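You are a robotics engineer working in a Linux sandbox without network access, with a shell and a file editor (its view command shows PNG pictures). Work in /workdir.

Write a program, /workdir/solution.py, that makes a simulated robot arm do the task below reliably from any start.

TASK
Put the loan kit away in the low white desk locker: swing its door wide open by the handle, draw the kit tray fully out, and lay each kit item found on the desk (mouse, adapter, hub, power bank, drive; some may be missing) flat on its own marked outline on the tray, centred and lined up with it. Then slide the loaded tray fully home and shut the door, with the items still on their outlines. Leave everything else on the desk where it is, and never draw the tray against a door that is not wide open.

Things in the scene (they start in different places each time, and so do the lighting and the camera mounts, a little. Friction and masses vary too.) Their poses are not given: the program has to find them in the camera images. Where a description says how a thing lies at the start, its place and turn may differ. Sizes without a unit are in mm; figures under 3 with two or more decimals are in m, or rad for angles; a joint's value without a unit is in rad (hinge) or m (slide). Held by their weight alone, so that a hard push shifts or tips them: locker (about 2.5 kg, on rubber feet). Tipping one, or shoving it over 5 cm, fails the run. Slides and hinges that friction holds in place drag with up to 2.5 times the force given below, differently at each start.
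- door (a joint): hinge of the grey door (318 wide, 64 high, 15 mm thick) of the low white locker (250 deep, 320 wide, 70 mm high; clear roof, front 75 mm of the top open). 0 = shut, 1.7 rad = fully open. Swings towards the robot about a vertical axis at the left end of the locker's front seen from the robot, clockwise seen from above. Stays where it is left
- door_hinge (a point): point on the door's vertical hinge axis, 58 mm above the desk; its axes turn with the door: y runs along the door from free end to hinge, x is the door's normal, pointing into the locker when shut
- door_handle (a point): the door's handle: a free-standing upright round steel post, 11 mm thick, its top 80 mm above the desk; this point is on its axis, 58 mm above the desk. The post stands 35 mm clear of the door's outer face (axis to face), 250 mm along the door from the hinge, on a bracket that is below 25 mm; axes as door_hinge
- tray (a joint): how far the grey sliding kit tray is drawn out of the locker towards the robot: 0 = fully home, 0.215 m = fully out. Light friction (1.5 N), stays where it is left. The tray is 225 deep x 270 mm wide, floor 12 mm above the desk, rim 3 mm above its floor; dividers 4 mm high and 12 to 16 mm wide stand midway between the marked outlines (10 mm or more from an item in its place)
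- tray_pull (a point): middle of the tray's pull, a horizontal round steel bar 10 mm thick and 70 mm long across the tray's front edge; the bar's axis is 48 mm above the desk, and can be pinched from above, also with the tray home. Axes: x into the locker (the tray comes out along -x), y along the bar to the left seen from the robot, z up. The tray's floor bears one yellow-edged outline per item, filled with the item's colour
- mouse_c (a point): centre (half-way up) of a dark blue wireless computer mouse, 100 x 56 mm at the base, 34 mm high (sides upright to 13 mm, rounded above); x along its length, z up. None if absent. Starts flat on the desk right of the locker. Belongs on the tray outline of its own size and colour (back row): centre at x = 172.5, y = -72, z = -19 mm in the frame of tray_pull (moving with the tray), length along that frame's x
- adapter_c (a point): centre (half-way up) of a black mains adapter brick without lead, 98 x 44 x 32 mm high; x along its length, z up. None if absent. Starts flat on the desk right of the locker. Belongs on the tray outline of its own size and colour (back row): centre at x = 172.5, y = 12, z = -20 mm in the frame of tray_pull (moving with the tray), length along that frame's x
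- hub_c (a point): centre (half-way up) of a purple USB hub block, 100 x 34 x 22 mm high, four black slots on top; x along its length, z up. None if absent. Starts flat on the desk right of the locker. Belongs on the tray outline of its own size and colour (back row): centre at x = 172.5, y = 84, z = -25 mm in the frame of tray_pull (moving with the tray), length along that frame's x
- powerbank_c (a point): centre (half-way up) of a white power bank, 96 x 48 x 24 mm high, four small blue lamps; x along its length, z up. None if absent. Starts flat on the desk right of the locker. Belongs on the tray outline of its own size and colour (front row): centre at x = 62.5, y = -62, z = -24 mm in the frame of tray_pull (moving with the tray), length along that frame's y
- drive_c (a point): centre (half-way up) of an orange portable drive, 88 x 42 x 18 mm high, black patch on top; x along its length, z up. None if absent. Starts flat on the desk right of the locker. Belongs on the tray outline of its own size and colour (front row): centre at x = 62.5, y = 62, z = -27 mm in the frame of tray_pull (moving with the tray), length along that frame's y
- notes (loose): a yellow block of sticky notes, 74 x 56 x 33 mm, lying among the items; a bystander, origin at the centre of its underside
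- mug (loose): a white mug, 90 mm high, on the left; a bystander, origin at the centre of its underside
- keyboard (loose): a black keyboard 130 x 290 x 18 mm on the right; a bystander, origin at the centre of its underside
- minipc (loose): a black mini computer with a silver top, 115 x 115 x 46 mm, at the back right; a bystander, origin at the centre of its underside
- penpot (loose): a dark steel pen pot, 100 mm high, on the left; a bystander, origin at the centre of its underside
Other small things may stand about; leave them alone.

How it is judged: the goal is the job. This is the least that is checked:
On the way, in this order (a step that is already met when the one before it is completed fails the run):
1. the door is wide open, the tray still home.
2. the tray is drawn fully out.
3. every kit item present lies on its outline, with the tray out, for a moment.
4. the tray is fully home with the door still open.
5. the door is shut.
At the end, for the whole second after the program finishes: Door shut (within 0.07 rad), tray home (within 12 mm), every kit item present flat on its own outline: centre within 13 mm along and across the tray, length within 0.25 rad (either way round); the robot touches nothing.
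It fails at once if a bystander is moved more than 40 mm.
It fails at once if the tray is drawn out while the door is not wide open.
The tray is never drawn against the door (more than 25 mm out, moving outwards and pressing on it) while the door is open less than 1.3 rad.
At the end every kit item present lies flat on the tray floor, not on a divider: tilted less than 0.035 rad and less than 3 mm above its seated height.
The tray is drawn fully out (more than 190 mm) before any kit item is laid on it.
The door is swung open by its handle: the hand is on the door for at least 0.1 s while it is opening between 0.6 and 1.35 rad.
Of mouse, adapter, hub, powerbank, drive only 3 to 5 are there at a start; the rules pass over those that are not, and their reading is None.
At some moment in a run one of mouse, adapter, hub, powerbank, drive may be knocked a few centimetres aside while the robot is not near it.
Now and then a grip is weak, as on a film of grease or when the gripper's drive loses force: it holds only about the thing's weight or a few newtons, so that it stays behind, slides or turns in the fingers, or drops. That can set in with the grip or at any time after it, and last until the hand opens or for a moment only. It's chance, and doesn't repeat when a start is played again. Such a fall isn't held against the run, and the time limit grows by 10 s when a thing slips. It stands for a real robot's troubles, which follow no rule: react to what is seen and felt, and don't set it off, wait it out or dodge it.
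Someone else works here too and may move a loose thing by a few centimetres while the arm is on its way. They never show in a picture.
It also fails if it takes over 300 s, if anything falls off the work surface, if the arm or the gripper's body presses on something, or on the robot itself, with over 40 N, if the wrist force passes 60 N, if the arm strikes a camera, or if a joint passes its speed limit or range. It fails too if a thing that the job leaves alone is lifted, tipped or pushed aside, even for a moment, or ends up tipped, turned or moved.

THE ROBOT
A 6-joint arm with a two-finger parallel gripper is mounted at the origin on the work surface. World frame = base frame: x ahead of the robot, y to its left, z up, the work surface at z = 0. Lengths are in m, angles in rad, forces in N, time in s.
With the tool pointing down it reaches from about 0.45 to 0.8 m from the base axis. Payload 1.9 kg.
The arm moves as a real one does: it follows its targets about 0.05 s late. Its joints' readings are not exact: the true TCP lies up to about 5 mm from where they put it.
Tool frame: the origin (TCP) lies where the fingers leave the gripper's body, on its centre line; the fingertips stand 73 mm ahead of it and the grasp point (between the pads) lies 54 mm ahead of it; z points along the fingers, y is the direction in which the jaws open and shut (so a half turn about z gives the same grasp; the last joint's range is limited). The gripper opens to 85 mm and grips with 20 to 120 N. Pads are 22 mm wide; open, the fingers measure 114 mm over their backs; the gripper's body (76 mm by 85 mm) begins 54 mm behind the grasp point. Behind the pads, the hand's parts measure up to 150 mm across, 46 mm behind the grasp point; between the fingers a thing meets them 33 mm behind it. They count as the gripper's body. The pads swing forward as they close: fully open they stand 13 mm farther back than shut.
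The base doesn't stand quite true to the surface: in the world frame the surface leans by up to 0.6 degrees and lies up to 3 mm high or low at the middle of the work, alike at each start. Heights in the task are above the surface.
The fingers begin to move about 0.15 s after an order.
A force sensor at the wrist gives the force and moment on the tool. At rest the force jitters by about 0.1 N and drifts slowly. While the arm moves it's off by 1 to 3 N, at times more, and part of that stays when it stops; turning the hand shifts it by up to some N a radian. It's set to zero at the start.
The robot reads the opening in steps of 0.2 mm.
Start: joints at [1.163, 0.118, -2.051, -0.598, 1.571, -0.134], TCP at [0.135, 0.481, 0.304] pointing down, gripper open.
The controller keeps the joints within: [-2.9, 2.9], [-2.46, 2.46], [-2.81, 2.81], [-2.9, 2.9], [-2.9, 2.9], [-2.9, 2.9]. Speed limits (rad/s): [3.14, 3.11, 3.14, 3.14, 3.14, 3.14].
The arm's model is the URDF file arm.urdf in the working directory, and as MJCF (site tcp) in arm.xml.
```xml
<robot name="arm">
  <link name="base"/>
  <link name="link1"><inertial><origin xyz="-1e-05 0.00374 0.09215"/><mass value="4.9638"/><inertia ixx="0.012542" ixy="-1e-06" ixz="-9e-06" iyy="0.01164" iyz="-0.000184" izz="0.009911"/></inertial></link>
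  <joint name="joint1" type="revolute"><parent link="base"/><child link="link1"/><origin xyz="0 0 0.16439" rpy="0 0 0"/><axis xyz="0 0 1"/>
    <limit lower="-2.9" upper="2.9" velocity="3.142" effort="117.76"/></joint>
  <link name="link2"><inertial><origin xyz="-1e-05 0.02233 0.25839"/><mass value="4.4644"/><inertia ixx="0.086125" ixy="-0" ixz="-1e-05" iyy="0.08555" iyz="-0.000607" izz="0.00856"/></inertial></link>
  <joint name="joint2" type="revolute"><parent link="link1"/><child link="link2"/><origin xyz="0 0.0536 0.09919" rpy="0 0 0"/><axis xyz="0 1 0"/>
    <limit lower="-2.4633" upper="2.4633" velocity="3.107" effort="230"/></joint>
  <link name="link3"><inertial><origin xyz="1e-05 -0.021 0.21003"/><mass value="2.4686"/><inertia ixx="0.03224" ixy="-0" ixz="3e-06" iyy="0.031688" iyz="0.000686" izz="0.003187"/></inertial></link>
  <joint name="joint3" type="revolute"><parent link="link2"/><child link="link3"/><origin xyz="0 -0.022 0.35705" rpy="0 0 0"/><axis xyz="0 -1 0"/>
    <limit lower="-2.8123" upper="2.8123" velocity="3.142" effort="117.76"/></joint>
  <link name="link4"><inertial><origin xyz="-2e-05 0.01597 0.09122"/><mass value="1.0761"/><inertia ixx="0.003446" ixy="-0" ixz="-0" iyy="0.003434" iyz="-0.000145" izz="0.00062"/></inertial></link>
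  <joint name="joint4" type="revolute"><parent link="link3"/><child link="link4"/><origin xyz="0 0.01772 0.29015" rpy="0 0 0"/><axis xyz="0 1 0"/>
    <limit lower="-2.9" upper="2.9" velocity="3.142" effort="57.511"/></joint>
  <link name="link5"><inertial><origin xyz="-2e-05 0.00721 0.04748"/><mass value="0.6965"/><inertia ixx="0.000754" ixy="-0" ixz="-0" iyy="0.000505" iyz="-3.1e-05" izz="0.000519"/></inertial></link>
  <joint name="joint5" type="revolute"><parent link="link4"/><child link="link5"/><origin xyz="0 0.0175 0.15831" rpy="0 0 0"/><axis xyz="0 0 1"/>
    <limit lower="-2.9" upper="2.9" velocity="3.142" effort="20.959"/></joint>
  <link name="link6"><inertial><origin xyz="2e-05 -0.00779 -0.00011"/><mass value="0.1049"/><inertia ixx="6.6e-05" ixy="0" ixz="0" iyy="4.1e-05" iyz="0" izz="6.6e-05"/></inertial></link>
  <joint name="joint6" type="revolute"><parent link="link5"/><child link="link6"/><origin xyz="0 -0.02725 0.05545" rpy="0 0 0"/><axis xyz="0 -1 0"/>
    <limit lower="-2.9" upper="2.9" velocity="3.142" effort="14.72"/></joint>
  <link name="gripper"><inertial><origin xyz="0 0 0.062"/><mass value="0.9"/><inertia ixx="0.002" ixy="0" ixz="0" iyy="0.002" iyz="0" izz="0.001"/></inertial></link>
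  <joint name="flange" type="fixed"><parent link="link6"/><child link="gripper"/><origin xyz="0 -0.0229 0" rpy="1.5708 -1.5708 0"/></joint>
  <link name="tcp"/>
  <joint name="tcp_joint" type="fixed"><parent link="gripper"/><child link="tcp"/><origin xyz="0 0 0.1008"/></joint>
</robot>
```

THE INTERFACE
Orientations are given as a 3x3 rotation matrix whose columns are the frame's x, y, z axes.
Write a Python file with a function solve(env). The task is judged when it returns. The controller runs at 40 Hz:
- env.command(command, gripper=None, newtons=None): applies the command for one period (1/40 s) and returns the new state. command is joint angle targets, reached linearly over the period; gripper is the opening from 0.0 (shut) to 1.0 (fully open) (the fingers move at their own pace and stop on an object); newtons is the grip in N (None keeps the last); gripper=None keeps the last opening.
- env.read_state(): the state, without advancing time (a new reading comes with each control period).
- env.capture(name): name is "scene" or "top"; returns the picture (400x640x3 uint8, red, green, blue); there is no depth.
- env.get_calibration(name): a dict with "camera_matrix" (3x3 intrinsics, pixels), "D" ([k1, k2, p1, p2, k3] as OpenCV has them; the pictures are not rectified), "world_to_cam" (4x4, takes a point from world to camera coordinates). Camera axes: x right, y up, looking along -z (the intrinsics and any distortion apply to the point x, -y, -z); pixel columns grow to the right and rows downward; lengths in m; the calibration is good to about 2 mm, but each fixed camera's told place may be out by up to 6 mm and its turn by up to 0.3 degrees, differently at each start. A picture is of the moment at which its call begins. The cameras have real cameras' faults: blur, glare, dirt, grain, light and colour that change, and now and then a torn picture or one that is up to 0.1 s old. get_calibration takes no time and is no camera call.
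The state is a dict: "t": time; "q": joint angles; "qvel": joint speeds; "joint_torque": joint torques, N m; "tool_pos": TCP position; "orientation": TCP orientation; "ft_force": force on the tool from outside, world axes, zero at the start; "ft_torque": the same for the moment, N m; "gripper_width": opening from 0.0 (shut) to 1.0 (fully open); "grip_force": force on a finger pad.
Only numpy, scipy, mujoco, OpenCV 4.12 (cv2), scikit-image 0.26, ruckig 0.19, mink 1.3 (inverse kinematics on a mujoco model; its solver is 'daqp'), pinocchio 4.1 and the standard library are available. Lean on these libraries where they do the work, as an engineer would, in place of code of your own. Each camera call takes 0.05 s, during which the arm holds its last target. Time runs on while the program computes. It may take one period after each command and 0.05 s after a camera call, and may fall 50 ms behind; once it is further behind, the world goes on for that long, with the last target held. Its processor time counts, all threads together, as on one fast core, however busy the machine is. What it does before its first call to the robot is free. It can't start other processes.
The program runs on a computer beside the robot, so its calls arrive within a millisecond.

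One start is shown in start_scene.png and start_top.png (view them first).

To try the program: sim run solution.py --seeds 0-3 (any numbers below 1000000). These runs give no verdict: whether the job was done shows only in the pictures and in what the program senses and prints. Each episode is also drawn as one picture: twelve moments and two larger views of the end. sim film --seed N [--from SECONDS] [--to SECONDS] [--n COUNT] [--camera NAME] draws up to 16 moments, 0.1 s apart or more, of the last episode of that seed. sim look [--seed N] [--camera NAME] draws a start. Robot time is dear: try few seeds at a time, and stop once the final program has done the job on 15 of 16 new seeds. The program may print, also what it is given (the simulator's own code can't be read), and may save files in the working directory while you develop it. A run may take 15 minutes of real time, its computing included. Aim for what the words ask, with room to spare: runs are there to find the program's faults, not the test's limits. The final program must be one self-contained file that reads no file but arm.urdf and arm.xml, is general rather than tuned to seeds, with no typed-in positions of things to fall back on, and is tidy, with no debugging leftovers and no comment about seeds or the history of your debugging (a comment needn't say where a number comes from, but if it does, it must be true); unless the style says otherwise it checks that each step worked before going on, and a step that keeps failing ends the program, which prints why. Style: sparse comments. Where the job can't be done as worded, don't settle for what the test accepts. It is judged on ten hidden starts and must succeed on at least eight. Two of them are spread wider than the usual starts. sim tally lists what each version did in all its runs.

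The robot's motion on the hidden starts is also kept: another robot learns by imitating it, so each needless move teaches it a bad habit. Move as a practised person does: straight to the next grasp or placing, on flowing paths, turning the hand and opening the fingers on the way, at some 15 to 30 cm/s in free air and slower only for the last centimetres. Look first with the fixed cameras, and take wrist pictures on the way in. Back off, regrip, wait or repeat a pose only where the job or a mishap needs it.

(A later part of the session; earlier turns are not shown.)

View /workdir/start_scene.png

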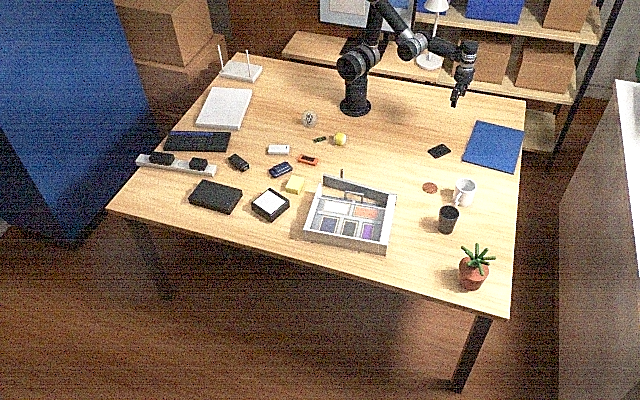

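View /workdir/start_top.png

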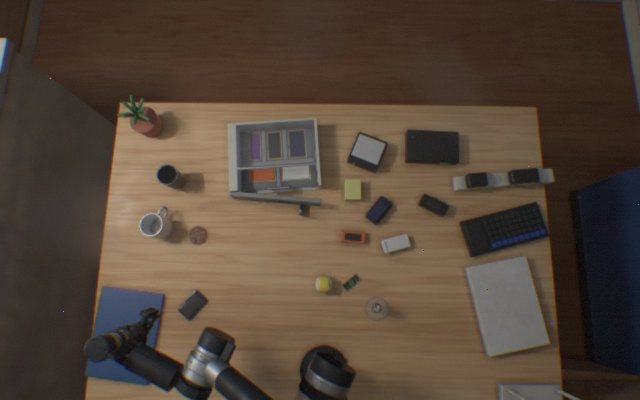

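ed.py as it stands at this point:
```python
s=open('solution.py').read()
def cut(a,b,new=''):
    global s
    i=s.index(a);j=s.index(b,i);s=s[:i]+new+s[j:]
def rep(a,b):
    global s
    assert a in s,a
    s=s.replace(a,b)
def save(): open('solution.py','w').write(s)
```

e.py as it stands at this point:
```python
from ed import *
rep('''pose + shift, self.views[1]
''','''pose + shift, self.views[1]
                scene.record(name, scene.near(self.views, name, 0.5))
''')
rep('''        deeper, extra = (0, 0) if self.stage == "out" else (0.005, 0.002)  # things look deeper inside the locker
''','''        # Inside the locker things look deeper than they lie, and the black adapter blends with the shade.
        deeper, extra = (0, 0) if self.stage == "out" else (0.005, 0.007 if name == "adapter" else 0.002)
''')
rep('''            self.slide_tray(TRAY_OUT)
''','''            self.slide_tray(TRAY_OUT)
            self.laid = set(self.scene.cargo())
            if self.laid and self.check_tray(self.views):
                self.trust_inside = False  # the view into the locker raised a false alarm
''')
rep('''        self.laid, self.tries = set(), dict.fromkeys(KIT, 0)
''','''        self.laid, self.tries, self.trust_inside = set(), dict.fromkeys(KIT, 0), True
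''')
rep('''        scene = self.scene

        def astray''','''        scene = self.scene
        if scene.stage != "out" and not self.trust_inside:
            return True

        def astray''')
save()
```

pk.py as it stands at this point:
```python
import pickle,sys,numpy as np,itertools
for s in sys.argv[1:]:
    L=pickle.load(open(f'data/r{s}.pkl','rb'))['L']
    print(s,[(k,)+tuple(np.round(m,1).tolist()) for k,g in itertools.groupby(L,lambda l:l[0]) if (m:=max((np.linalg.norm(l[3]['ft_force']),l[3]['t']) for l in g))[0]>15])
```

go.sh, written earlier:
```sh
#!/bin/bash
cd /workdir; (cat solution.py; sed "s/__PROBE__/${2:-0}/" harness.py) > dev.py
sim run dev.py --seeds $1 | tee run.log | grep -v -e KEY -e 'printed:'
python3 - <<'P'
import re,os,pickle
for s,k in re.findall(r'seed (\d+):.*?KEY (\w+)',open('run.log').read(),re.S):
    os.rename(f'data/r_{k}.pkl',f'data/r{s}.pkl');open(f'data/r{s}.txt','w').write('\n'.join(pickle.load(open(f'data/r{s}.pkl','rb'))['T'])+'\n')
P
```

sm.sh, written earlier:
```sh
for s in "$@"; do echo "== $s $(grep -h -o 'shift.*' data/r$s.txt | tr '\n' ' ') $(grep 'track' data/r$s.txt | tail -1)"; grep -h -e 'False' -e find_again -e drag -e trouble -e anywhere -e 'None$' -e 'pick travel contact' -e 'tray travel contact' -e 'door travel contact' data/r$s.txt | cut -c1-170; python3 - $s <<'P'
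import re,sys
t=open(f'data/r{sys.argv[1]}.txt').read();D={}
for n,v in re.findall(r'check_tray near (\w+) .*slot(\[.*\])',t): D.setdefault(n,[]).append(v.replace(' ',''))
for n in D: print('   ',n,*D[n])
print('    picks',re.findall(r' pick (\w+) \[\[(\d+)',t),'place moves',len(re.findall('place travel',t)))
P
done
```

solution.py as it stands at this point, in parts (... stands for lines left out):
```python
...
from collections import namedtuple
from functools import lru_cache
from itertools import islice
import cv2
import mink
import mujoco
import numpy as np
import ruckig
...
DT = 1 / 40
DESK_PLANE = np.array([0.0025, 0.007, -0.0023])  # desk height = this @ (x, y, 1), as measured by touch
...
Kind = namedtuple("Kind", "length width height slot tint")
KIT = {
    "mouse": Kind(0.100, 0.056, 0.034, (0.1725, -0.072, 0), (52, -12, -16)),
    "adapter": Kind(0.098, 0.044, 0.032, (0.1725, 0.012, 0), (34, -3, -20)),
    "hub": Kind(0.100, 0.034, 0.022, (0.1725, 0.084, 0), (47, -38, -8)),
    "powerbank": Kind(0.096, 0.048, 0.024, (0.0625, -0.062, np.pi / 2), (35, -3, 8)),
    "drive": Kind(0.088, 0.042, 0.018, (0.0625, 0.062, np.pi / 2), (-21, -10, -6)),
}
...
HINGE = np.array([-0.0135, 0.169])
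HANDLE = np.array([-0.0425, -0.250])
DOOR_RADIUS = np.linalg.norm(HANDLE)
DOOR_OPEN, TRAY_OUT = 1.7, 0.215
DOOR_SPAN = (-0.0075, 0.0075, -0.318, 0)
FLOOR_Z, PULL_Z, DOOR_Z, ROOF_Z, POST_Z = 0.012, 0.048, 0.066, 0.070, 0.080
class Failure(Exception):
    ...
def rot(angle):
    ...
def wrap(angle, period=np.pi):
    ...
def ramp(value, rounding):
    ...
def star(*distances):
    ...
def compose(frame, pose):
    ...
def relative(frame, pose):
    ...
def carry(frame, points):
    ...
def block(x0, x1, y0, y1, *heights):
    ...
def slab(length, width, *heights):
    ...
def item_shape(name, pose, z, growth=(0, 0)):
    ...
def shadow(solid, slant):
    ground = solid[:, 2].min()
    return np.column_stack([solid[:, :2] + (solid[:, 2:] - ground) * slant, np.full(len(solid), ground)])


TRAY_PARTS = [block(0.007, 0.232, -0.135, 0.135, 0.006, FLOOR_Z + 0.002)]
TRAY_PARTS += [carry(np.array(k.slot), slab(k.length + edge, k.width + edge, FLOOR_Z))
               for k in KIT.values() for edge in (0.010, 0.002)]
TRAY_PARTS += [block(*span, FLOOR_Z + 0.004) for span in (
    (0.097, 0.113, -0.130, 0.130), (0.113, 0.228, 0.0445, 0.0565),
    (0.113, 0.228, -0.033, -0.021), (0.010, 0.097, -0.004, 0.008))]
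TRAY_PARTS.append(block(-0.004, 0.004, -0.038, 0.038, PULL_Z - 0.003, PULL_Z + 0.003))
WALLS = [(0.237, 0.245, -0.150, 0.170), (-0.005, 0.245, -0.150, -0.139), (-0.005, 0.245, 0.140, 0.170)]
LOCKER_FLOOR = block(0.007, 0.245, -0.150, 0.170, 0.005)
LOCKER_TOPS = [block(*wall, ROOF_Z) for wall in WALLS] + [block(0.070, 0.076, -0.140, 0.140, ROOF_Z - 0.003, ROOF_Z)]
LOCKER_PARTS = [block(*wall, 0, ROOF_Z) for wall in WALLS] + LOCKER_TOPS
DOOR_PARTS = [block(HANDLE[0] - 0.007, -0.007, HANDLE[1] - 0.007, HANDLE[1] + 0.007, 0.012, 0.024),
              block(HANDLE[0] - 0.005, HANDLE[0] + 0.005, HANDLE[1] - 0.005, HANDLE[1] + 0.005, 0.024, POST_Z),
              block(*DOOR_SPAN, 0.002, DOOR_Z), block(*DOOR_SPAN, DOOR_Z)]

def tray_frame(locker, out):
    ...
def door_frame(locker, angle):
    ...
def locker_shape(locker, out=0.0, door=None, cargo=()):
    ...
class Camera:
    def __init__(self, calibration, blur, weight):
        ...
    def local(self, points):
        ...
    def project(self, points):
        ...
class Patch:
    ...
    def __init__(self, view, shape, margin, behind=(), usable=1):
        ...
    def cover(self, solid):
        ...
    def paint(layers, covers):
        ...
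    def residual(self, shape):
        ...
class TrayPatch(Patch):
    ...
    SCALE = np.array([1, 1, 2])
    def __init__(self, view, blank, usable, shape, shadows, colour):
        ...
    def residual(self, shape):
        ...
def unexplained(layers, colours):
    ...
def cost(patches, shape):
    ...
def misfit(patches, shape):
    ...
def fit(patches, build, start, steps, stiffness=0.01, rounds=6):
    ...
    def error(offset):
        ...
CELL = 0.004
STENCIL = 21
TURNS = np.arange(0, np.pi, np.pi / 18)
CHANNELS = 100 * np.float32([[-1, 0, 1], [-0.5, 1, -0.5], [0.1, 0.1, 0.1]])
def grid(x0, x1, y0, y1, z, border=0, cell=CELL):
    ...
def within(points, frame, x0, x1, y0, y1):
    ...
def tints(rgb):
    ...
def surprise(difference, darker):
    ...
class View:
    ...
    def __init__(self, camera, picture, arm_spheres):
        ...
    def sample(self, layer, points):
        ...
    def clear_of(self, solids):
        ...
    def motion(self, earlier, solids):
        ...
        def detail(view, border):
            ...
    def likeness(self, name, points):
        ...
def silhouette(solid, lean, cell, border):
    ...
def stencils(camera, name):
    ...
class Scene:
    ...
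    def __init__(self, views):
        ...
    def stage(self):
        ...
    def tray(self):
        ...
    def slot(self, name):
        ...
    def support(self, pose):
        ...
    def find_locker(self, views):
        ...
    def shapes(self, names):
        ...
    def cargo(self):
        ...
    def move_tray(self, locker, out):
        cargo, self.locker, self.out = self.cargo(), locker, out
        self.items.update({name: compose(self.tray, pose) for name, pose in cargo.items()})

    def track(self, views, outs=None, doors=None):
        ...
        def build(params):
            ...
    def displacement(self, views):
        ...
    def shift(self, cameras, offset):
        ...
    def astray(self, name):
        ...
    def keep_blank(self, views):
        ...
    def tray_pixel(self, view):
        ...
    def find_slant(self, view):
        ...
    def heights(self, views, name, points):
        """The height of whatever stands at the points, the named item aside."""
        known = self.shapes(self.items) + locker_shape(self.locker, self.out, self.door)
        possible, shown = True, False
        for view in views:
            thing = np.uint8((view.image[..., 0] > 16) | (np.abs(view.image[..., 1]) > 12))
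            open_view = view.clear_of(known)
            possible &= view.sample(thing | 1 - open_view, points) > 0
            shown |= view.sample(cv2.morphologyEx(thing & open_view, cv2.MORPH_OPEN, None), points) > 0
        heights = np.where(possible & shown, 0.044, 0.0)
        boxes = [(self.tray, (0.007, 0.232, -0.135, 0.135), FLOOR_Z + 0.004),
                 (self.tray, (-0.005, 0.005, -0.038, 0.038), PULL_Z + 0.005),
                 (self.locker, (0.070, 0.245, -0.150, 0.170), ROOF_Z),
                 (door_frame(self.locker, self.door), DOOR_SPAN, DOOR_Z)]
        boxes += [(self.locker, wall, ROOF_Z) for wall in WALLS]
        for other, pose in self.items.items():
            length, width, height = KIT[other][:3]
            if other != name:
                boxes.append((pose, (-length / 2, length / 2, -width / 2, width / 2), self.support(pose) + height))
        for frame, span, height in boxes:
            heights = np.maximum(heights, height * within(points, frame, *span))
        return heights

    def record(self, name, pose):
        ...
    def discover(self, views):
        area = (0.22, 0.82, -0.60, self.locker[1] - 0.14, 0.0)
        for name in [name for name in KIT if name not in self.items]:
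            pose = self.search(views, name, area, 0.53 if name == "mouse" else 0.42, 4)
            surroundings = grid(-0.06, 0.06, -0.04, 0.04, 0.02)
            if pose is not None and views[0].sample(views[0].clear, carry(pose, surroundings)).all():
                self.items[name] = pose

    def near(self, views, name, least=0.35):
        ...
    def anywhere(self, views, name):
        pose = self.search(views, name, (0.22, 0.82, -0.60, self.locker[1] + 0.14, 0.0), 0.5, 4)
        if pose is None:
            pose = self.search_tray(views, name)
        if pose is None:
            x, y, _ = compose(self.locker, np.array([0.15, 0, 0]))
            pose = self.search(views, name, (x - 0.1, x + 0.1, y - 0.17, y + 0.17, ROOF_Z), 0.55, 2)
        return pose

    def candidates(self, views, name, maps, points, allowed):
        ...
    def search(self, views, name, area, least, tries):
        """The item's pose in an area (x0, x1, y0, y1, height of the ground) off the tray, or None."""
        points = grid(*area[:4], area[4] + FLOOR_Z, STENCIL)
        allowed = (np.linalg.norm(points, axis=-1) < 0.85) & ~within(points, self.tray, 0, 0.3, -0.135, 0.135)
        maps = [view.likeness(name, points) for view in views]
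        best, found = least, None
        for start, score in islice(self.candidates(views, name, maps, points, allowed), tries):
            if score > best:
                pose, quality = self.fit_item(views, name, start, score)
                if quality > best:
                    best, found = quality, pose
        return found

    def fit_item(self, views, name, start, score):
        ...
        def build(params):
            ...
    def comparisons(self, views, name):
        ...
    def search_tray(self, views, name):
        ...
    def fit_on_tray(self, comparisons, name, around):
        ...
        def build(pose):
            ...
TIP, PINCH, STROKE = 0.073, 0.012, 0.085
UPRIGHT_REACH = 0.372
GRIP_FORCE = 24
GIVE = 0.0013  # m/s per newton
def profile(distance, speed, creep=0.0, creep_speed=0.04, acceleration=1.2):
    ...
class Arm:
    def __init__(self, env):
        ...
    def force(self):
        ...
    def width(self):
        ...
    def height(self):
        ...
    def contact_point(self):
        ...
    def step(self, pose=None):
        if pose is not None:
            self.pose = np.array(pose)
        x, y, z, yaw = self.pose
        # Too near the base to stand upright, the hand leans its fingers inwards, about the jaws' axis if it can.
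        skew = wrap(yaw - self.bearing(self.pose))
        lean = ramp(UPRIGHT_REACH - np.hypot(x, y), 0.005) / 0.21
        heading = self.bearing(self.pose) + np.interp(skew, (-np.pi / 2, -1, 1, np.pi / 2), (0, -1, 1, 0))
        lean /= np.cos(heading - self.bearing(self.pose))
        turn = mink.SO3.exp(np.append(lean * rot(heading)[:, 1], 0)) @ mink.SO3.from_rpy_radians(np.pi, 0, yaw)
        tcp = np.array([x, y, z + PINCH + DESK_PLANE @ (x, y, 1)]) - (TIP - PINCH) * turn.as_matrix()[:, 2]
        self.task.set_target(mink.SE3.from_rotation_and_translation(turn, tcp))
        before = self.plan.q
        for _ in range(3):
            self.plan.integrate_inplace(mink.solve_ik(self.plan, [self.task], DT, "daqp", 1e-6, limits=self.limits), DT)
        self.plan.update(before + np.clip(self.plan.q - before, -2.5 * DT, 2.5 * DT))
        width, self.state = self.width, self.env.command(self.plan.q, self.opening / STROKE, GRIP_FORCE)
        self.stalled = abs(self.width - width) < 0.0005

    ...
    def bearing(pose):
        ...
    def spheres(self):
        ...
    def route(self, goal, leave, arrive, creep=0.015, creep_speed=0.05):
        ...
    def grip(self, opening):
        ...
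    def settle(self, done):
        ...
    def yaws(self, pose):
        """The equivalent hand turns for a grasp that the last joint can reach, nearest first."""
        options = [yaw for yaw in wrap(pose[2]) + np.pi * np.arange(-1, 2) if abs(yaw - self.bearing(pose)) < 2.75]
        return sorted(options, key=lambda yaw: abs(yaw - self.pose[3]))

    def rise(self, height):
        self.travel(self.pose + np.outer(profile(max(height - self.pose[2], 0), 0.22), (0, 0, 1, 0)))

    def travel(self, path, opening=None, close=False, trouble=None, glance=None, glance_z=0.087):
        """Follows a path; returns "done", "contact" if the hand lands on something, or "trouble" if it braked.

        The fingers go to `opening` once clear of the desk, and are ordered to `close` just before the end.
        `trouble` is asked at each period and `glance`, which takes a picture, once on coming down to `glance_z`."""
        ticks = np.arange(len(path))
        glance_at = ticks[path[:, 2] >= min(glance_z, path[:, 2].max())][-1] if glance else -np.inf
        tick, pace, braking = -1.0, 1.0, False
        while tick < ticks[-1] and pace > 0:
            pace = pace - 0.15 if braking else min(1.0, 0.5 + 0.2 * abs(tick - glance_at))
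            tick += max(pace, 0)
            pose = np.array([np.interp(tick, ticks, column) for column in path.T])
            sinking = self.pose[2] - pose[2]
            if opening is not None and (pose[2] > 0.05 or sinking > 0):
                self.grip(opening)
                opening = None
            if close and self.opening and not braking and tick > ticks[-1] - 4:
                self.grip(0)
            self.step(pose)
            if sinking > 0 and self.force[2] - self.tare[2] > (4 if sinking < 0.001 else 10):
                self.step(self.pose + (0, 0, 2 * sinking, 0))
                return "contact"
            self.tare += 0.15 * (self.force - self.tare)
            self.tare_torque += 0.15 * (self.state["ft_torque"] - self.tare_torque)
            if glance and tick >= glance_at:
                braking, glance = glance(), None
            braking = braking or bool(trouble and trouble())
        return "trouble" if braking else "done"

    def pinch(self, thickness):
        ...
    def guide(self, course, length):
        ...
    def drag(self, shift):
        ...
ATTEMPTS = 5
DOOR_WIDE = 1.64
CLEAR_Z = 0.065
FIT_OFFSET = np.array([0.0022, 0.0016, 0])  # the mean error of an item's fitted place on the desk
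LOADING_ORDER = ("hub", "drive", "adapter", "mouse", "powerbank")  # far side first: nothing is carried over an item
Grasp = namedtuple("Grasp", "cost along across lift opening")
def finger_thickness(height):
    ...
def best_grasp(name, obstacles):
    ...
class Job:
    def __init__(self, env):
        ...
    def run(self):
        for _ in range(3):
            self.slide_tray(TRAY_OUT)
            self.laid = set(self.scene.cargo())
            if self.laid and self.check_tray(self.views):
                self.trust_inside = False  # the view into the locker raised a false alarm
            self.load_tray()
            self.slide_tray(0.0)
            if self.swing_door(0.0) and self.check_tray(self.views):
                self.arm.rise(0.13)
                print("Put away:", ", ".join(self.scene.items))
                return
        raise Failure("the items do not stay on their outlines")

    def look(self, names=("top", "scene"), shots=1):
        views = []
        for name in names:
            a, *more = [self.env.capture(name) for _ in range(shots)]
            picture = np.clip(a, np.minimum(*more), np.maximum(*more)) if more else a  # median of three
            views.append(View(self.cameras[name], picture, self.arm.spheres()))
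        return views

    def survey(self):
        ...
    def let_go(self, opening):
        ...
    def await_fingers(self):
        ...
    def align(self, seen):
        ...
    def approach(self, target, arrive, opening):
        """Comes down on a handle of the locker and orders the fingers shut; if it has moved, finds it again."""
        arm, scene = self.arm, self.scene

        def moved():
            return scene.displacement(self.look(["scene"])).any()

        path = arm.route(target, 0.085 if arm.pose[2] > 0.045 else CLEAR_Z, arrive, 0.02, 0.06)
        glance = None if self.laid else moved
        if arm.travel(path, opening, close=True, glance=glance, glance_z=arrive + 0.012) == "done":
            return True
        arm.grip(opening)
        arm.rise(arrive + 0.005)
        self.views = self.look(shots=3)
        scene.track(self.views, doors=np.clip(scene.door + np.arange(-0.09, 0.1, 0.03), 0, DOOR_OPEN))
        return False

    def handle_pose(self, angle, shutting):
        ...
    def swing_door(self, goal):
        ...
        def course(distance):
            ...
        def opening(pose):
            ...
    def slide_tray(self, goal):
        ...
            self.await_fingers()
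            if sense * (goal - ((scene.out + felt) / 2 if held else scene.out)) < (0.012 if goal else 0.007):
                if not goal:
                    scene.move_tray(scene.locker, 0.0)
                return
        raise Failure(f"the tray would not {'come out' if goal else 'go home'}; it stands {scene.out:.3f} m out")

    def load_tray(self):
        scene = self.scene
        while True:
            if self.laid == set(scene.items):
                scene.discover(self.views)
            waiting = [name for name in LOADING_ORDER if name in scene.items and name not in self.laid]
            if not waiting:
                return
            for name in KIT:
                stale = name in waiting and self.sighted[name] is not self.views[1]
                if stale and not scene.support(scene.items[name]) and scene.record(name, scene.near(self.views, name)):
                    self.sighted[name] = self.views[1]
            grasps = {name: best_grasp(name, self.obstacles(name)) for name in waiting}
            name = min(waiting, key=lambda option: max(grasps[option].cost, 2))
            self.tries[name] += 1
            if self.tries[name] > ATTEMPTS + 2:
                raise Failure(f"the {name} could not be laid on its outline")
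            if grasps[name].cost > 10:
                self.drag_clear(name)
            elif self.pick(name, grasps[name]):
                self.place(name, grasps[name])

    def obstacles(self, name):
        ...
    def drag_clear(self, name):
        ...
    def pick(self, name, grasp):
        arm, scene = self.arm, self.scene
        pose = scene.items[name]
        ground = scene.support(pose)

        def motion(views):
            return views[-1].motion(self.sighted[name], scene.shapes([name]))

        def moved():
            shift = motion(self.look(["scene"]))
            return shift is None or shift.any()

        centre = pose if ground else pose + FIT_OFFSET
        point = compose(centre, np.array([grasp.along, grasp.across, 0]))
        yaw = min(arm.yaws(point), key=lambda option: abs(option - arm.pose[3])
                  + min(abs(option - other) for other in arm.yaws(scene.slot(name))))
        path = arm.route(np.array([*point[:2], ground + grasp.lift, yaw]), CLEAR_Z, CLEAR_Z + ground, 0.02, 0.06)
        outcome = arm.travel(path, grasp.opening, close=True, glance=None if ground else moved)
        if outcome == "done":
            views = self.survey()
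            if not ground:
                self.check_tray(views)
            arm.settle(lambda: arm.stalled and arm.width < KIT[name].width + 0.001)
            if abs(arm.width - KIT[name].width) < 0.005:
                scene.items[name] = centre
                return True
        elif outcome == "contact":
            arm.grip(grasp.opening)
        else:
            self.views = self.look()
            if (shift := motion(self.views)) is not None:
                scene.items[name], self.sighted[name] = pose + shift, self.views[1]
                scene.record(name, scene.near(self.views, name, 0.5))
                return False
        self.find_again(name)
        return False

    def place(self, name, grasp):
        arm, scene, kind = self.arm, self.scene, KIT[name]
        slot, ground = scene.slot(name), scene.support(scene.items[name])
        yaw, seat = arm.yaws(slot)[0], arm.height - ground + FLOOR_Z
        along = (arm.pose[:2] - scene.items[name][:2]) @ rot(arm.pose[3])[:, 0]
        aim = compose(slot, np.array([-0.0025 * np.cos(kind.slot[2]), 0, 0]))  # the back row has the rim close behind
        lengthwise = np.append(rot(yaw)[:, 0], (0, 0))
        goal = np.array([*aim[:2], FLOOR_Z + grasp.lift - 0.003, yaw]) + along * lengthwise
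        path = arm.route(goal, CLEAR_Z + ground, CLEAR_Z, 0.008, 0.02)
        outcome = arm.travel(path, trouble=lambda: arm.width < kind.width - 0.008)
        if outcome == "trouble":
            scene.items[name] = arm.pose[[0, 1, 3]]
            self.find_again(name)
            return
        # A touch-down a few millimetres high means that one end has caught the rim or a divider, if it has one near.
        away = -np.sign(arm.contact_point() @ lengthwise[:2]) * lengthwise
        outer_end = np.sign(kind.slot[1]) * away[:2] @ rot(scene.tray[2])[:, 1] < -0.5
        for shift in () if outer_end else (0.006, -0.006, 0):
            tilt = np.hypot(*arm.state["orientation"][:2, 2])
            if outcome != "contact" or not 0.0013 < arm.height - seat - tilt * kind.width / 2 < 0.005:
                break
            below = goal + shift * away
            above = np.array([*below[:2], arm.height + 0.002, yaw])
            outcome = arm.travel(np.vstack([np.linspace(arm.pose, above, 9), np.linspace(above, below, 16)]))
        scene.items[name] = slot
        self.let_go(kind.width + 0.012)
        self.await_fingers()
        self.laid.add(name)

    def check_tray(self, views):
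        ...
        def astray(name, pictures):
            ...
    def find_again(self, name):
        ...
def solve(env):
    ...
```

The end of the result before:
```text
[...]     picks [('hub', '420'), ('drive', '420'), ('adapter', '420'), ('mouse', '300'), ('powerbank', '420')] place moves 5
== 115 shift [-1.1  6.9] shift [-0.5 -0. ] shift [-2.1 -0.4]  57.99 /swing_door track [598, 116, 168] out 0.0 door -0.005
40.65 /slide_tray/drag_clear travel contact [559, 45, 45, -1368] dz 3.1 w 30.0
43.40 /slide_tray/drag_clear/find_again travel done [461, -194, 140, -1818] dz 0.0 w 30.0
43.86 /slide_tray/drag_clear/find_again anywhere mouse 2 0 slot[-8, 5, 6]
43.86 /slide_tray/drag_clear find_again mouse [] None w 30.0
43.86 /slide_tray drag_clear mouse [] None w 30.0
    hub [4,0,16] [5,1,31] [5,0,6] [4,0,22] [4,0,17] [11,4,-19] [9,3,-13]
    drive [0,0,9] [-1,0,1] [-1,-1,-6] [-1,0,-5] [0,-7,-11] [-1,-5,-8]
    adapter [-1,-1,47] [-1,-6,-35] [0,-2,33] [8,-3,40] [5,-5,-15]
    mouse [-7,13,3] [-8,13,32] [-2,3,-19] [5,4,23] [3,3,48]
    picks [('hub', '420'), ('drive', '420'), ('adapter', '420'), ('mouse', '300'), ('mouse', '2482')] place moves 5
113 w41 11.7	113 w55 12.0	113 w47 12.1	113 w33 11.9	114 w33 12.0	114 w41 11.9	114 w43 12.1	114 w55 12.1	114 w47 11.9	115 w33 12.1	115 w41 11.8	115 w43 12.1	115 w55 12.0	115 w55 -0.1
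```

```bash
cd /workdir && cat data/r112.txt; grep -e discover -e hub data/r113.txt | head -8| cut -c1-200; sim look --seed 112 --camera top; sim look --seed 113 --camera top; python3 - <<'E'
import pickle,cv2,numpy as np
o=[]
for s in(112,113):
    R=pickle.load(open(f'data/r{s}.pkl','rb'));o.append(np.hstack([R['I'][0]['im'],R['I'][3]['im']]))
cv2.imwrite('pics/a.png',cv2.resize(np.vstack(o),None,fx=1.5,fy=1.5)[...,::-1])
E
```

View /workdir/pics/a.png

```text
0.78  track [638, 81, 64] out 0.0 door 0.009
0.97  discover {'mouse': [492, -328, 2756], 'adapter': [497, -60, 1689], 'hub': [644, -319, 2557], 'powerbank': [480, -164, 3032]}
4.20 /slide_tray/swing_door travel done [585, -3, 50, 55] dz 0.0 w 44.9
4.53 /slide_tray/swing_door pinch w 9.9
4.69 /slide_tray/swing_door track [638, 81, 62] out 0.0 door 0.008
4.69 /slide_tray/swing_door shift [ 0.  -0.3]
7.72 /slide_tray/swing_door guide 413.8/413.8 True off [-2, -1, 0, 1]
7.97 /slide_tray/swing_door track [636, 80, 64] out 0.0 door 1.651
7.97 /slide_tray/swing_door shift [-0.7  0. ]
10.32 /slide_tray travel done [632, 80, 36, -1506] dz 0.0 w 44.1
10.62 /slide_tray pinch w 8.7
12.47 /slide_tray guide 211.1/215.0 True off [0, -1, -2, 0]
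12.68 /slide_tray track [636, 80, 62] out 211.2 door 1.646
12.68 /slide_tray shift [-3.3 -0.2]
1.01  discover {'mouse': [461, -250, 2821], 'hub': [463, -97, 2479], 'powerbank': [569, -363, 1419], 'drive': [688, -200, 2510]}
12.38  near hub 2 [(0.89, 0.81)] [433, -118, 2653]
18.05  near hub 2 [(0.86, 0.79)] [433, -119, 2647]
23.31  near hub 2 [(0.68, 0.46)] [443, -123, 2624]
28.92  near hub 2 [(0.89, 0.81)] [433, -118, 2672]
33.94 /drag_clear/find_again anywhere hub 2 [(0.92, 0.84)] [439, -134, 2680]
33.94 /drag_clear find_again hub [] None w 30.0
33.94  drag_clear hub [] None w 30.0
picture: /workdir/pics/look_2.png
picture: /workdir/pics/look_3.png
```

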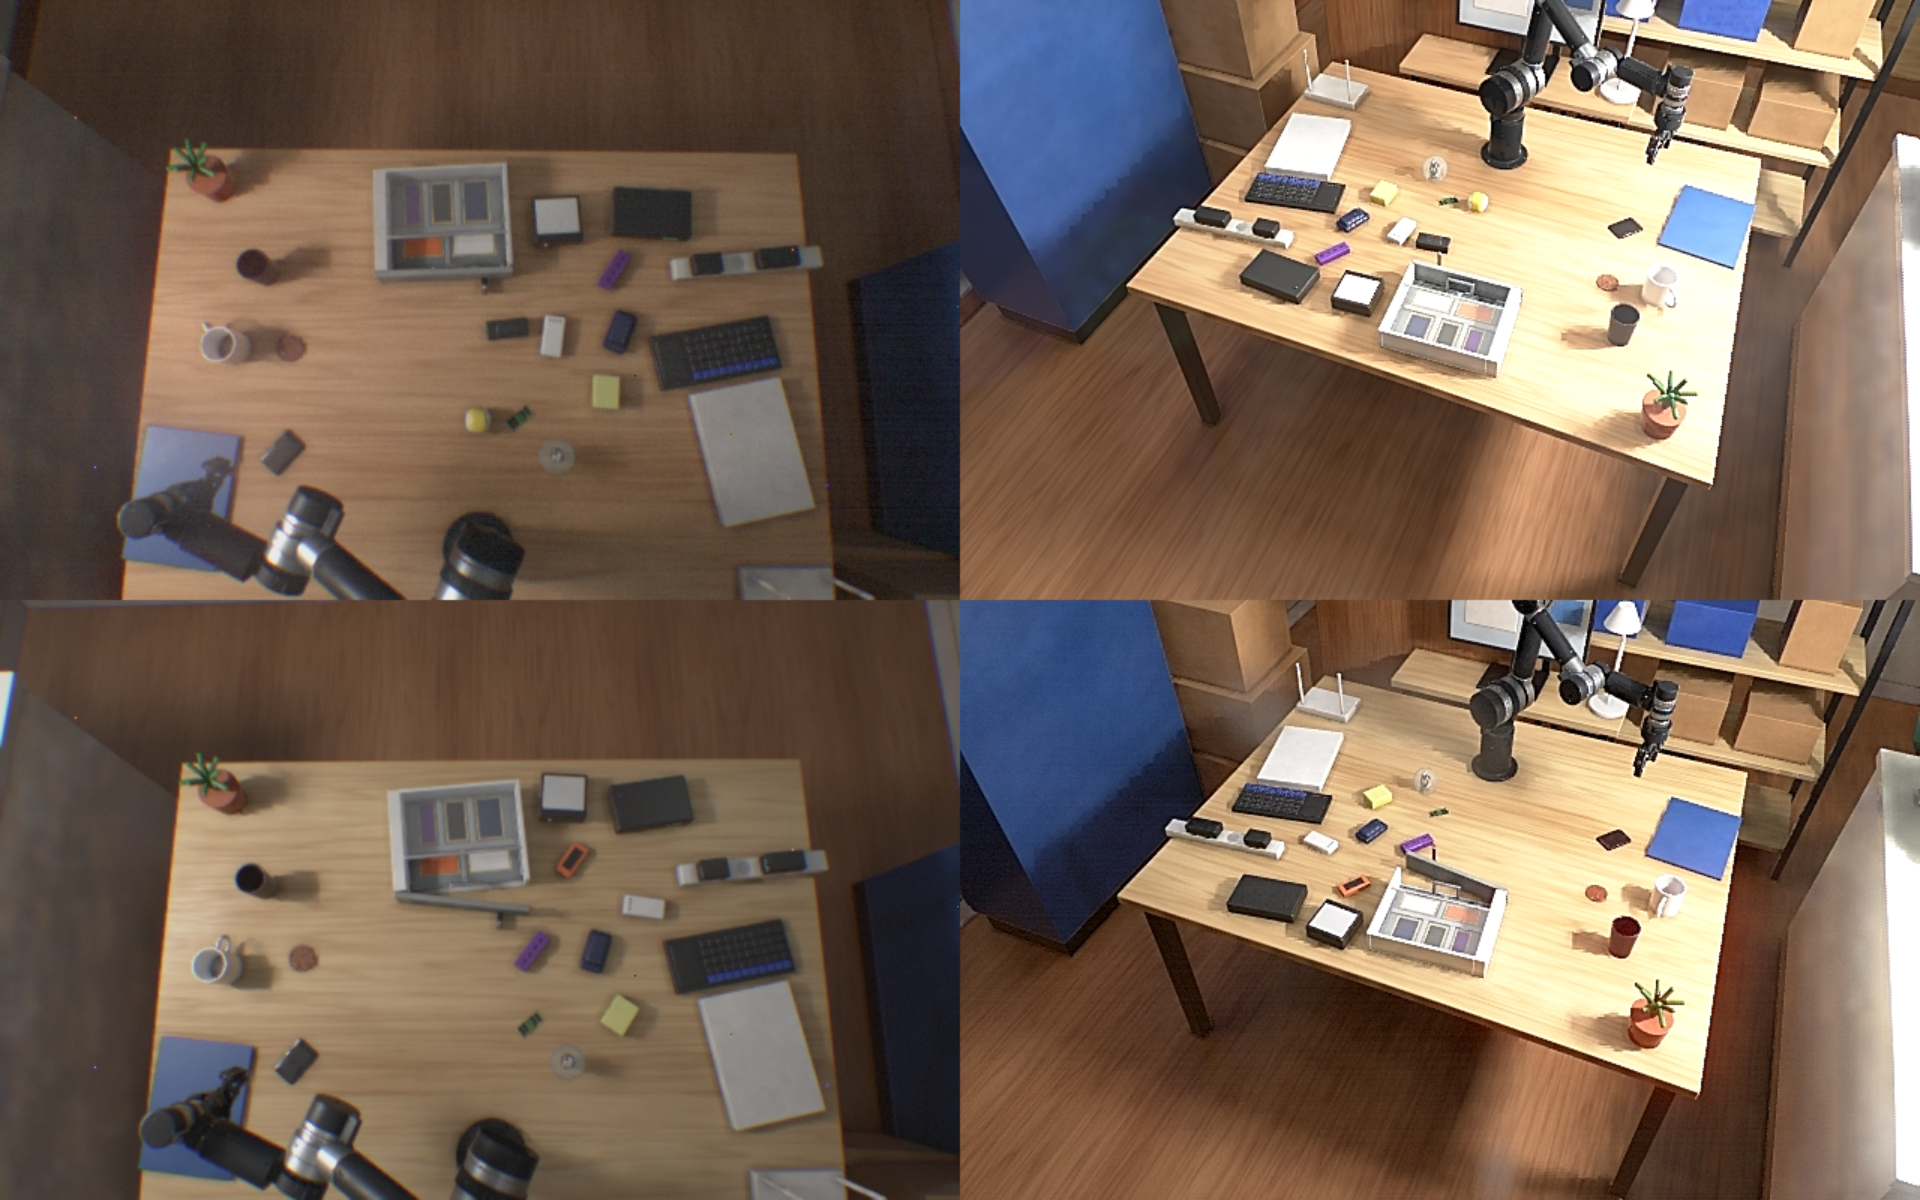

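```bash
cd /workdir && export OPENBLAS_NUM_THREADS=1; head -12 t4.py; cat > t22.py <<'E'
from solution import *
import re,glob,pickle
for f in sorted(glob.glob('data/r*.txt')):
    t=open(f).read();L=np.array(eval(re.search(r'track (\[.*?\])',t)[1]))/1e3;m=re.search(r'discover (\{.*\})',t)
    if not m: continue
    h=door_frame(L,0);o=[]
    for n,p in eval(m[1]).items():
        c=carry(np.array(p)/1e3,grid(-KIT[n].length/2,KIT[n].length/2,-KIT[n].width/2,KIT[n].width/2,0)).reshape(-1,3)[:,:2]
        o.append((round(318-1e3*np.linalg.norm(c-h[:2],axis=1).min()),n))
    print(f[6:-4],(L*1e3).round(),max(o),end=' | ')
o=[]
for s in(112,113):
    R=pickle.load(open(f'data/r{s}.pkl','rb'));o.append(np.hstack([e['im'][130:320,230:430] for e in R['I'][2:] if e['n']=='top' and e['t']<13 and not 3<e['t']<6]))
cv2.imwrite('pics/a.png',cv2.resize(np.vstack(o),None,fx=2.5,fy=2.5)[...,::-1])
E
python3 t22.py
```

View /workdir/pics/a.png

```text
from solution import *
from util import load
import time,sys
T={0:'mhd',1:'mahpd',2:'mhpd',3:'mhpd',4:'mahp',5:'mad',6:'ahpd',7:'ahp',8:'mhpd',9:'mahpd',10:'mpd',11:'mahpd',12:'map',13:'ahpd',14:'mahp',15:'map',16:'mpd',17:'mhp',18:'mahpd',19:'mhd',20:'apd',21:'mahpd',22:'mahpd',23:'mhpd'}
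for s in range(24):
  d=load(s)
  for k in range(3):
    t=time.time()
    vs=[View(Camera(d['cal'][n],b,w),d['img'][n][k],np.zeros((0,4))) for n,b,w in(('top',1.5,1),('scene',1.2,.6))]
    S=Scene(vs)
    print(s,'OK' if ''.join(n[0] for n in S.items)==T[s] else 'BAD '+T[s],(S.locker*1000).round(),round(S.door,3),round(time.time()-t,2),*[n[0]+str((p*1000).round().astype(int)) for n,p in S.items.items()])
1 [594. 223. 174.] (-241, 'drive') | 10 [657.  96.  67.] (-122, 'drive') | 100 [601. 135.  56.] (-162, 'powerbank') | 101 [587. 205.  65.] (-39, 'mouse') | 102 [587. 102.  95.] (-87, 'hub') | 103 [579. 171. 158.] (-148, 'hub') | 104 [547. 157.  69.] (-62, 'adapter') | 105 [630. 139. 116.] (-65, 'mouse') | 106 [567.  73. 111.] (-23, 'mouse') | 107 [591. 102. 140.] (-136, 'drive') | 108 [548. 140. 100.] (-25, 'mouse') | 109 [591.  76.  97.] (-125, 'powerbank') | 11 [615. 154. 151.] (-47, 'mouse') | 110 [538. 181. 116.] (-37, 'adapter') | 111 [575.  76. 129.] (-29, 'drive') | 112 [638.  81.  64.] (40, 'adapter') | 113 [618.  59.  84.] (-2, 'hub') | 114 [580. 174. 160.] (-105, 'powerbank') | 115 [604. 113. 164.] (-37, 'hub') | 12 [543. 220.  73.] (-60, 'mouse') | 13 [609.  31.  93.] (-60, 'adapter') | 2 [557. 176.  67.] (-63, 'drive') | 3 [523. 118. 127.] (-94, 'hub') | 4 [616.  34.  58.] (-9, 'powerbank') | 5 [612.  94.  93.] (-152, 'mouse') | 6 [623.  99. 103.] (-79, 'adapter') | 8 [588. 107. 147.] (-50, 'hub') | 9 [537. 154. 106.] (-63, 'mouse') |
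```

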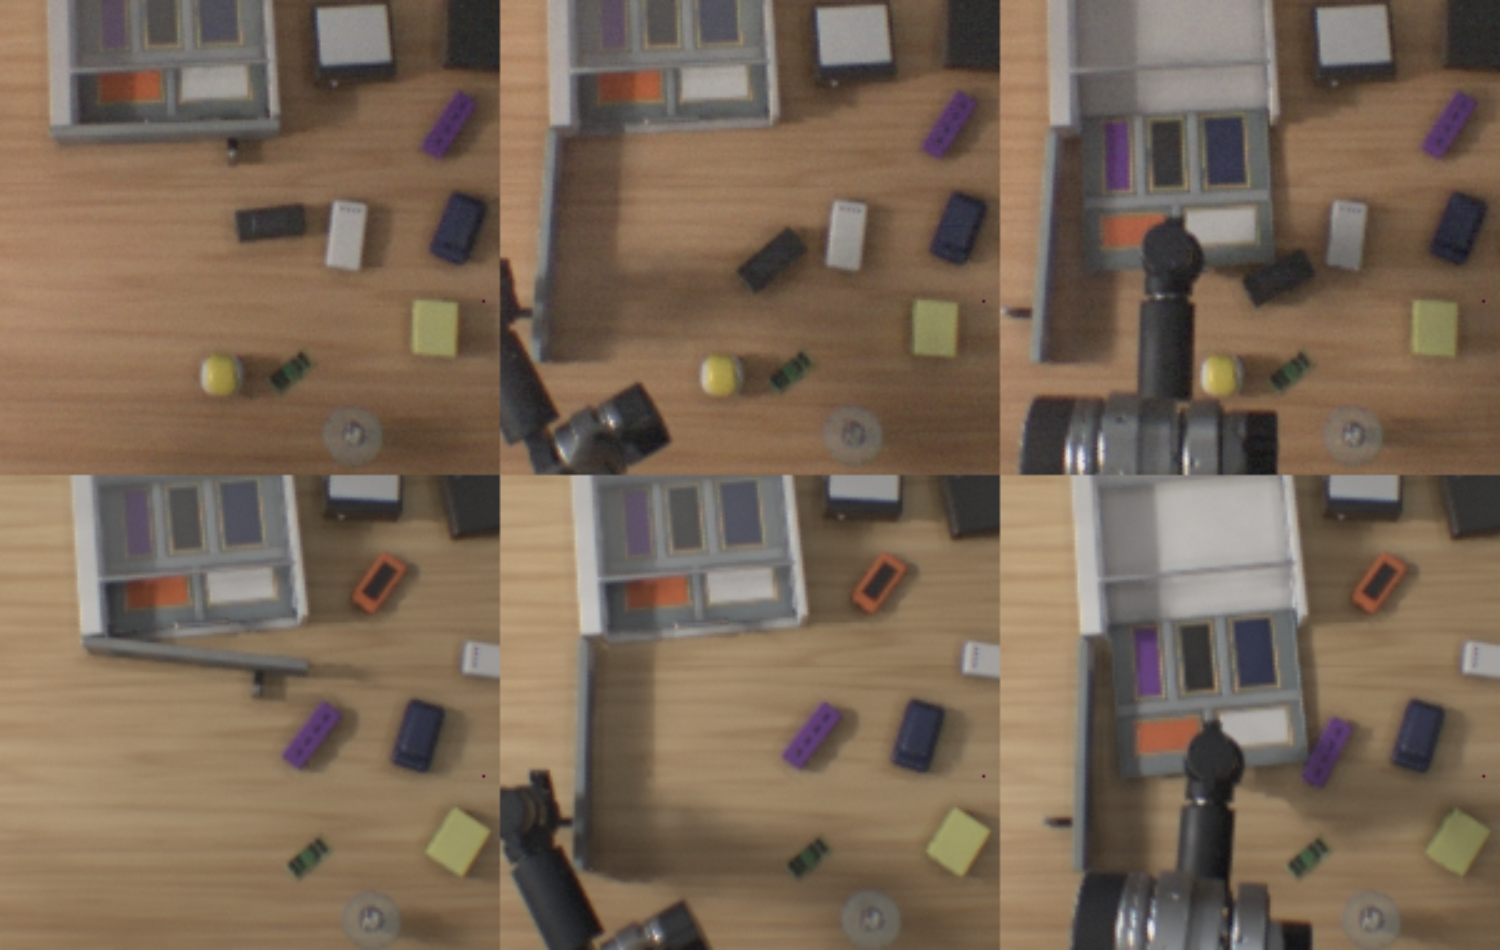

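```bash
cd /workdir && export OPENBLAS_NUM_THREADS=1; cat > e.py <<'E'
from ed import *
rep("self.locker[1] - 0.14, 0.0)","self.locker[1] + 0.05, 0.0)")
rep("& ~within(points, self.tray, 0, 0.3, -0.135, 0.135)\n","& ~within(points, self.tray, 0, 0.3, -0.135, 0.135)\n        allowed &= ~within(points, door_frame(self.locker, self.door), -0.03, 0.03, -0.32, 0)\n")
rep('''        self.items.update({name: compose(self.tray, pose) for name, pose in cargo.items()})
''','''        for name, (x, _, yaw) in self.cargo().items():
            cargo.setdefault(name, np.array([x, -0.15, yaw]))  # what the tray runs into ends up beside it
        self.items.update({name: compose(self.tray, pose) for name, pose in cargo.items()})

    def swept(self, points, margin):
        """Which of the points the door or the tray passes over."""
        radius = np.linalg.norm(points[..., :2] - door_frame(self.locker, 0)[:2], axis=-1)
        by_door = (radius < margin - DOOR_SPAN[2]) & within(points, self.locker, -1, 0, -1, 1)
        return by_door | within(points, self.locker, -TRAY_OUT - margin, 0, -0.135 - margin, 0.135)
''')
rep('''        if pose is None:
            pose = self.search_tray''','''        if pose is None and "out" in self.blanks:
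            pose = self.search_tray''')
rep('''DOOR_SPAN, DOOR_Z)]
        boxes +=''','''DOOR_SPAN, DOOR_Z),
                 (door_frame(self.locker, self.door), (-0.05, 0, -0.257, -0.243), POST_Z)]
        boxes +=''')
rep('''        for _ in range(3):
            self.slide_tray(TRAY_OUT)
            self.laid = set(self.scene.cargo())
''','''        for name in self.scene.items:
            self.set_aside(name)
        for _ in range(3):
            self.laid = set(self.scene.cargo())
            self.slide_tray(TRAY_OUT)
''')
rep('''    def load_tray(self):''','''    def set_aside(self, name):
        """If an item lies in the way of the door or the tray, moves it to the nearest free part of the desk."""
        arm, scene, (length, width) = self.arm, self.scene, KIT[name][:2]
        for _ in range(ATTEMPTS):
            pose = scene.items[name]
            if not scene.swept(carry(pose, grid(-length / 2, length / 2, -width / 2, width / 2, 0)), 0).any():
                return
            points = carry(pose, grid(-0.4, 0.4, -0.4, 0.4, FLOOR_Z))
            taken = np.uint8((scene.heights(self.views, name, points) > 0) | scene.swept(points, 0))
            taken = cv2.dilate(taken, np.ones((round((length + 0.04) / CELL), round((width + 0.08) / CELL))))
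            spots = points[(taken == 0) & (np.abs(np.linalg.norm(points, axis=-1) - 0.57) < 0.17)][:, :2] - pose[:2]
            grasp = best_grasp(name, self.obstacles(name))
            if grasp.cost > 10 or not len(spots):
                return
            shift = spots[np.linalg.norm(spots, axis=1).argmin()]
            if self.pick(name, grasp) and self.bring(name, arm.pose + (*shift, -0.003, 0)) != "trouble":
                scene.items[name] = pose + (*shift, 0)
                self.let_go(width + 0.012)
                self.await_fingers()
        raise Failure(f"the {name} could not be moved out of the door's way")

    def load_tray(self):''')
rep("def swept(self, points, margin)","def swept(self, points)")
rep("margin - DOOR_SPAN[2]","-DOOR_SPAN[2]");rep("-TRAY_OUT - margin, 0, -0.135 - margin","-TRAY_OUT, 0, -0.135")
rep("width / 2, 0)), 0).any()","width / 2, 0))).any()");rep("swept(points, 0)","swept(points)")
rep('''        path = arm.route(np.array([*point[:2], ground + grasp.lift, yaw]), CLEAR_Z, CLEAR_Z + ground, 0.02, 0.06)
''','''        target = np.array([*point[:2], ground + grasp.lift, yaw])
        path = arm.route(target, self.clear_z, self.clear_z + ground, 0.02, 0.06)
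''')
cut("        path = arm.route(goal, CLEAR_Z + ground","        # A touch-down",'''        outcome = self.bring(name, goal)
        if outcome == "trouble":
            return
''')
rep('''    def place(self''','''    def bring(self, name, goal):
        """Carries the held item until it touches down; if it slips from the fingers, finds it again."""
        arm, scene = self.arm, self.scene
        path = arm.route(goal, self.clear_z + scene.support(scene.items[name]), self.clear_z, 0.008, 0.02)
        outcome = arm.travel(path, trouble=lambda: arm.width < KIT[name].width - 0.008)
        if outcome == "trouble":
            scene.items[name] = arm.pose[[0, 1, 3]]
            self.find_again(name)
        return outcome

    def place(self''')
rep('''    def look(self''','''    @property
    def clear_z(self):
        return CLEAR_Z if self.scene.stage == "out" else POST_Z + 0.01

    def look(self''')
rep("glance=None if ground else moved)","glance=None if ground else moved,\n                             glance_z=self.clear_z + 0.022)")
rep("glance=None, glance_z=0.087","glance=None, glance_z=0.0")
rep("0.085 if arm.pose[2] > 0.045 else CLEAR_Z, arrive","CLEAR_Z if scene.stage == \"out\" else 0.085, arrive")
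save()
E
python3 e.py;  awk 'length>120' solution.py; python3 t4.py | grep BAD; ./go.sh 112-113 | grep -v xx; bash sm.sh 112 113; python3 pk.py 112 113; head -9 data/r112.txt data/r113.txt | cut -c1-150
```

```text
seed 112: ran (52.2 s, 2.25 s of it while the program computed)
  peaks (forces smoothed over 0.04 s; joint_speed as a share of its limit): {'wrist_N': 21.48, 'joint_speed': 0.58}
    Put away: mouse, adapter, hub, powerbank
seed 113: ran (55.53 s, 2.52 s of it while the program computed)
  peaks (forces smoothed over 0.04 s; joint_speed as a share of its limit): {'wrist_N': 22.82, 'joint_speed': 0.51}
    Put away: mouse, hub, powerbank, drive
seed 112 drawn, picture: /workdir/pics/film_66_112.png
seed 113 drawn, picture: /workdir/pics/film_66_113.png
2 run
== 112 shift [ 0.1 -1.3] shift [-0.5  0. ] shift [-3.5 -0.2]  49.75 /swing_door track [630, 78, 70] out 0.0 door 0.008
    hub [2,-1,6] [2,0,15] [3,0,13] [3,0,18] [7,-1,10] [4,-2,18]
    adapter [-2,2,46] [-1,2,67] [-1,2,73] [7,2,45] [3,1,2]
    mouse [1,-1,43] [1,0,22] [7,0,22] [4,-1,-16]
    powerbank [-1,0,44] [-2,-3,28] [-3,0,-25]
    picks [('adapter', '420'), ('hub', '420'), ('adapter', '420'), ('mouse', '300'), ('powerbank', '420')] place moves 4
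== 113 shift [-0.5 -4. ] shift [-3.9 -0.1] shift [-0.7 -0.1]  53.06 /swing_door track [612, 55, 89] out 0.0 door -0.004
5.34  travel trouble [464, -96, 92, -663] dz 87.7 w 0.2
6.44 /find_again travel done [485, 121, 140, -213] dz 0.0 w 46.0
6.74 /find_again anywhere hub 2 [(0.92, 0.86)] [471, -96, 2470]
6.74  find_again hub [] None w 46.0
    hub [-2,-5,8] [-2,-5,6] [-2,-5,5] [-2,-5,5] [5,-5,-16] [3,-6,-15]
    drive [-1,0,-2] [-2,0,-3] [-1,0,-19] [-1,-7,6] [-3,-6,7]
    mouse [-3,-7,6] [-2,-8,15] [5,-8,6] [4,-9,17]
    powerbank [-4,0,5] [-4,-3,16] [-3,0,-111]
    picks [('hub', '420'), ('hub', '420'), ('hub', '420'), ('drive', '420'), ('mouse', '300'), ('powerbank', '420')] place moves 4
112 [('/slide_tray/guide', 24.7, 43.2), ('/slide_tray', 23.2, 43.2), ('/swing_door/pinch', 16.1, 46.0)]
113 [('/place/travel', 15.3, 37.2), ('/slide_tray/guide', 25.7, 46.7), ('/slide_tray', 24.2, 46.7)]
==> data/r112.txt <==
0.82  track [638, 81, 64] out 0.0 door 0.009
1.02  discover {'mouse': [492, -328, 2756], 'adapter': [497, -60, 1689], 'hub': [644, -319, 2557], 'powerbank': [480, -164, 3032]}
4.42 /pick travel done [499, -58, 7, 1689] dz 0.0 w 67.9
4.59 /pick track [638, 80, 64] out 0.0 door 0.007
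4.67  pick adapter [[420, 0, 0, 7, 68]] True w 43.5
6.67  travel contact [593, -140, 5, 1689] dz 1.2 w 43.5
9.24 /slide_tray/swing_door travel done [585, -4, 50, 57] dz 0.0 w 44.9
9.59 /slide_tray/swing_door pinch w 9.9
9.75 /slide_tray/swing_door track [638, 81, 61] out 0.0 door 0.008

==> data/r113.txt <==
0.78  track [618, 59, 84] out 0.0 door 0.198
1.00  discover {'mouse': [461, -250, 2821], 'hub': [463, -97, 2479], 'powerbank': [569, -363, 1419], 'drive': [688, -200, 2510]}
4.50 /pick travel done [465, -95, 7, -663] dz 0.0 w 58.0
4.67 /pick track [618, 59, 83] out 0.0 door 0.197
4.74  pick hub [[420, 0, 0, 7, 58]] True w 33.3
5.34  travel trouble [464, -96, 92, -663] dz 87.7 w 0.2
6.44 /find_again travel done [485, 121, 140, -213] dz 0.0 w 46.0
6.74 /find_again anywhere hub 2 [(0.92, 0.86)] [471, -96, 2470]
6.74  find_again hub [] None w 46.0
```

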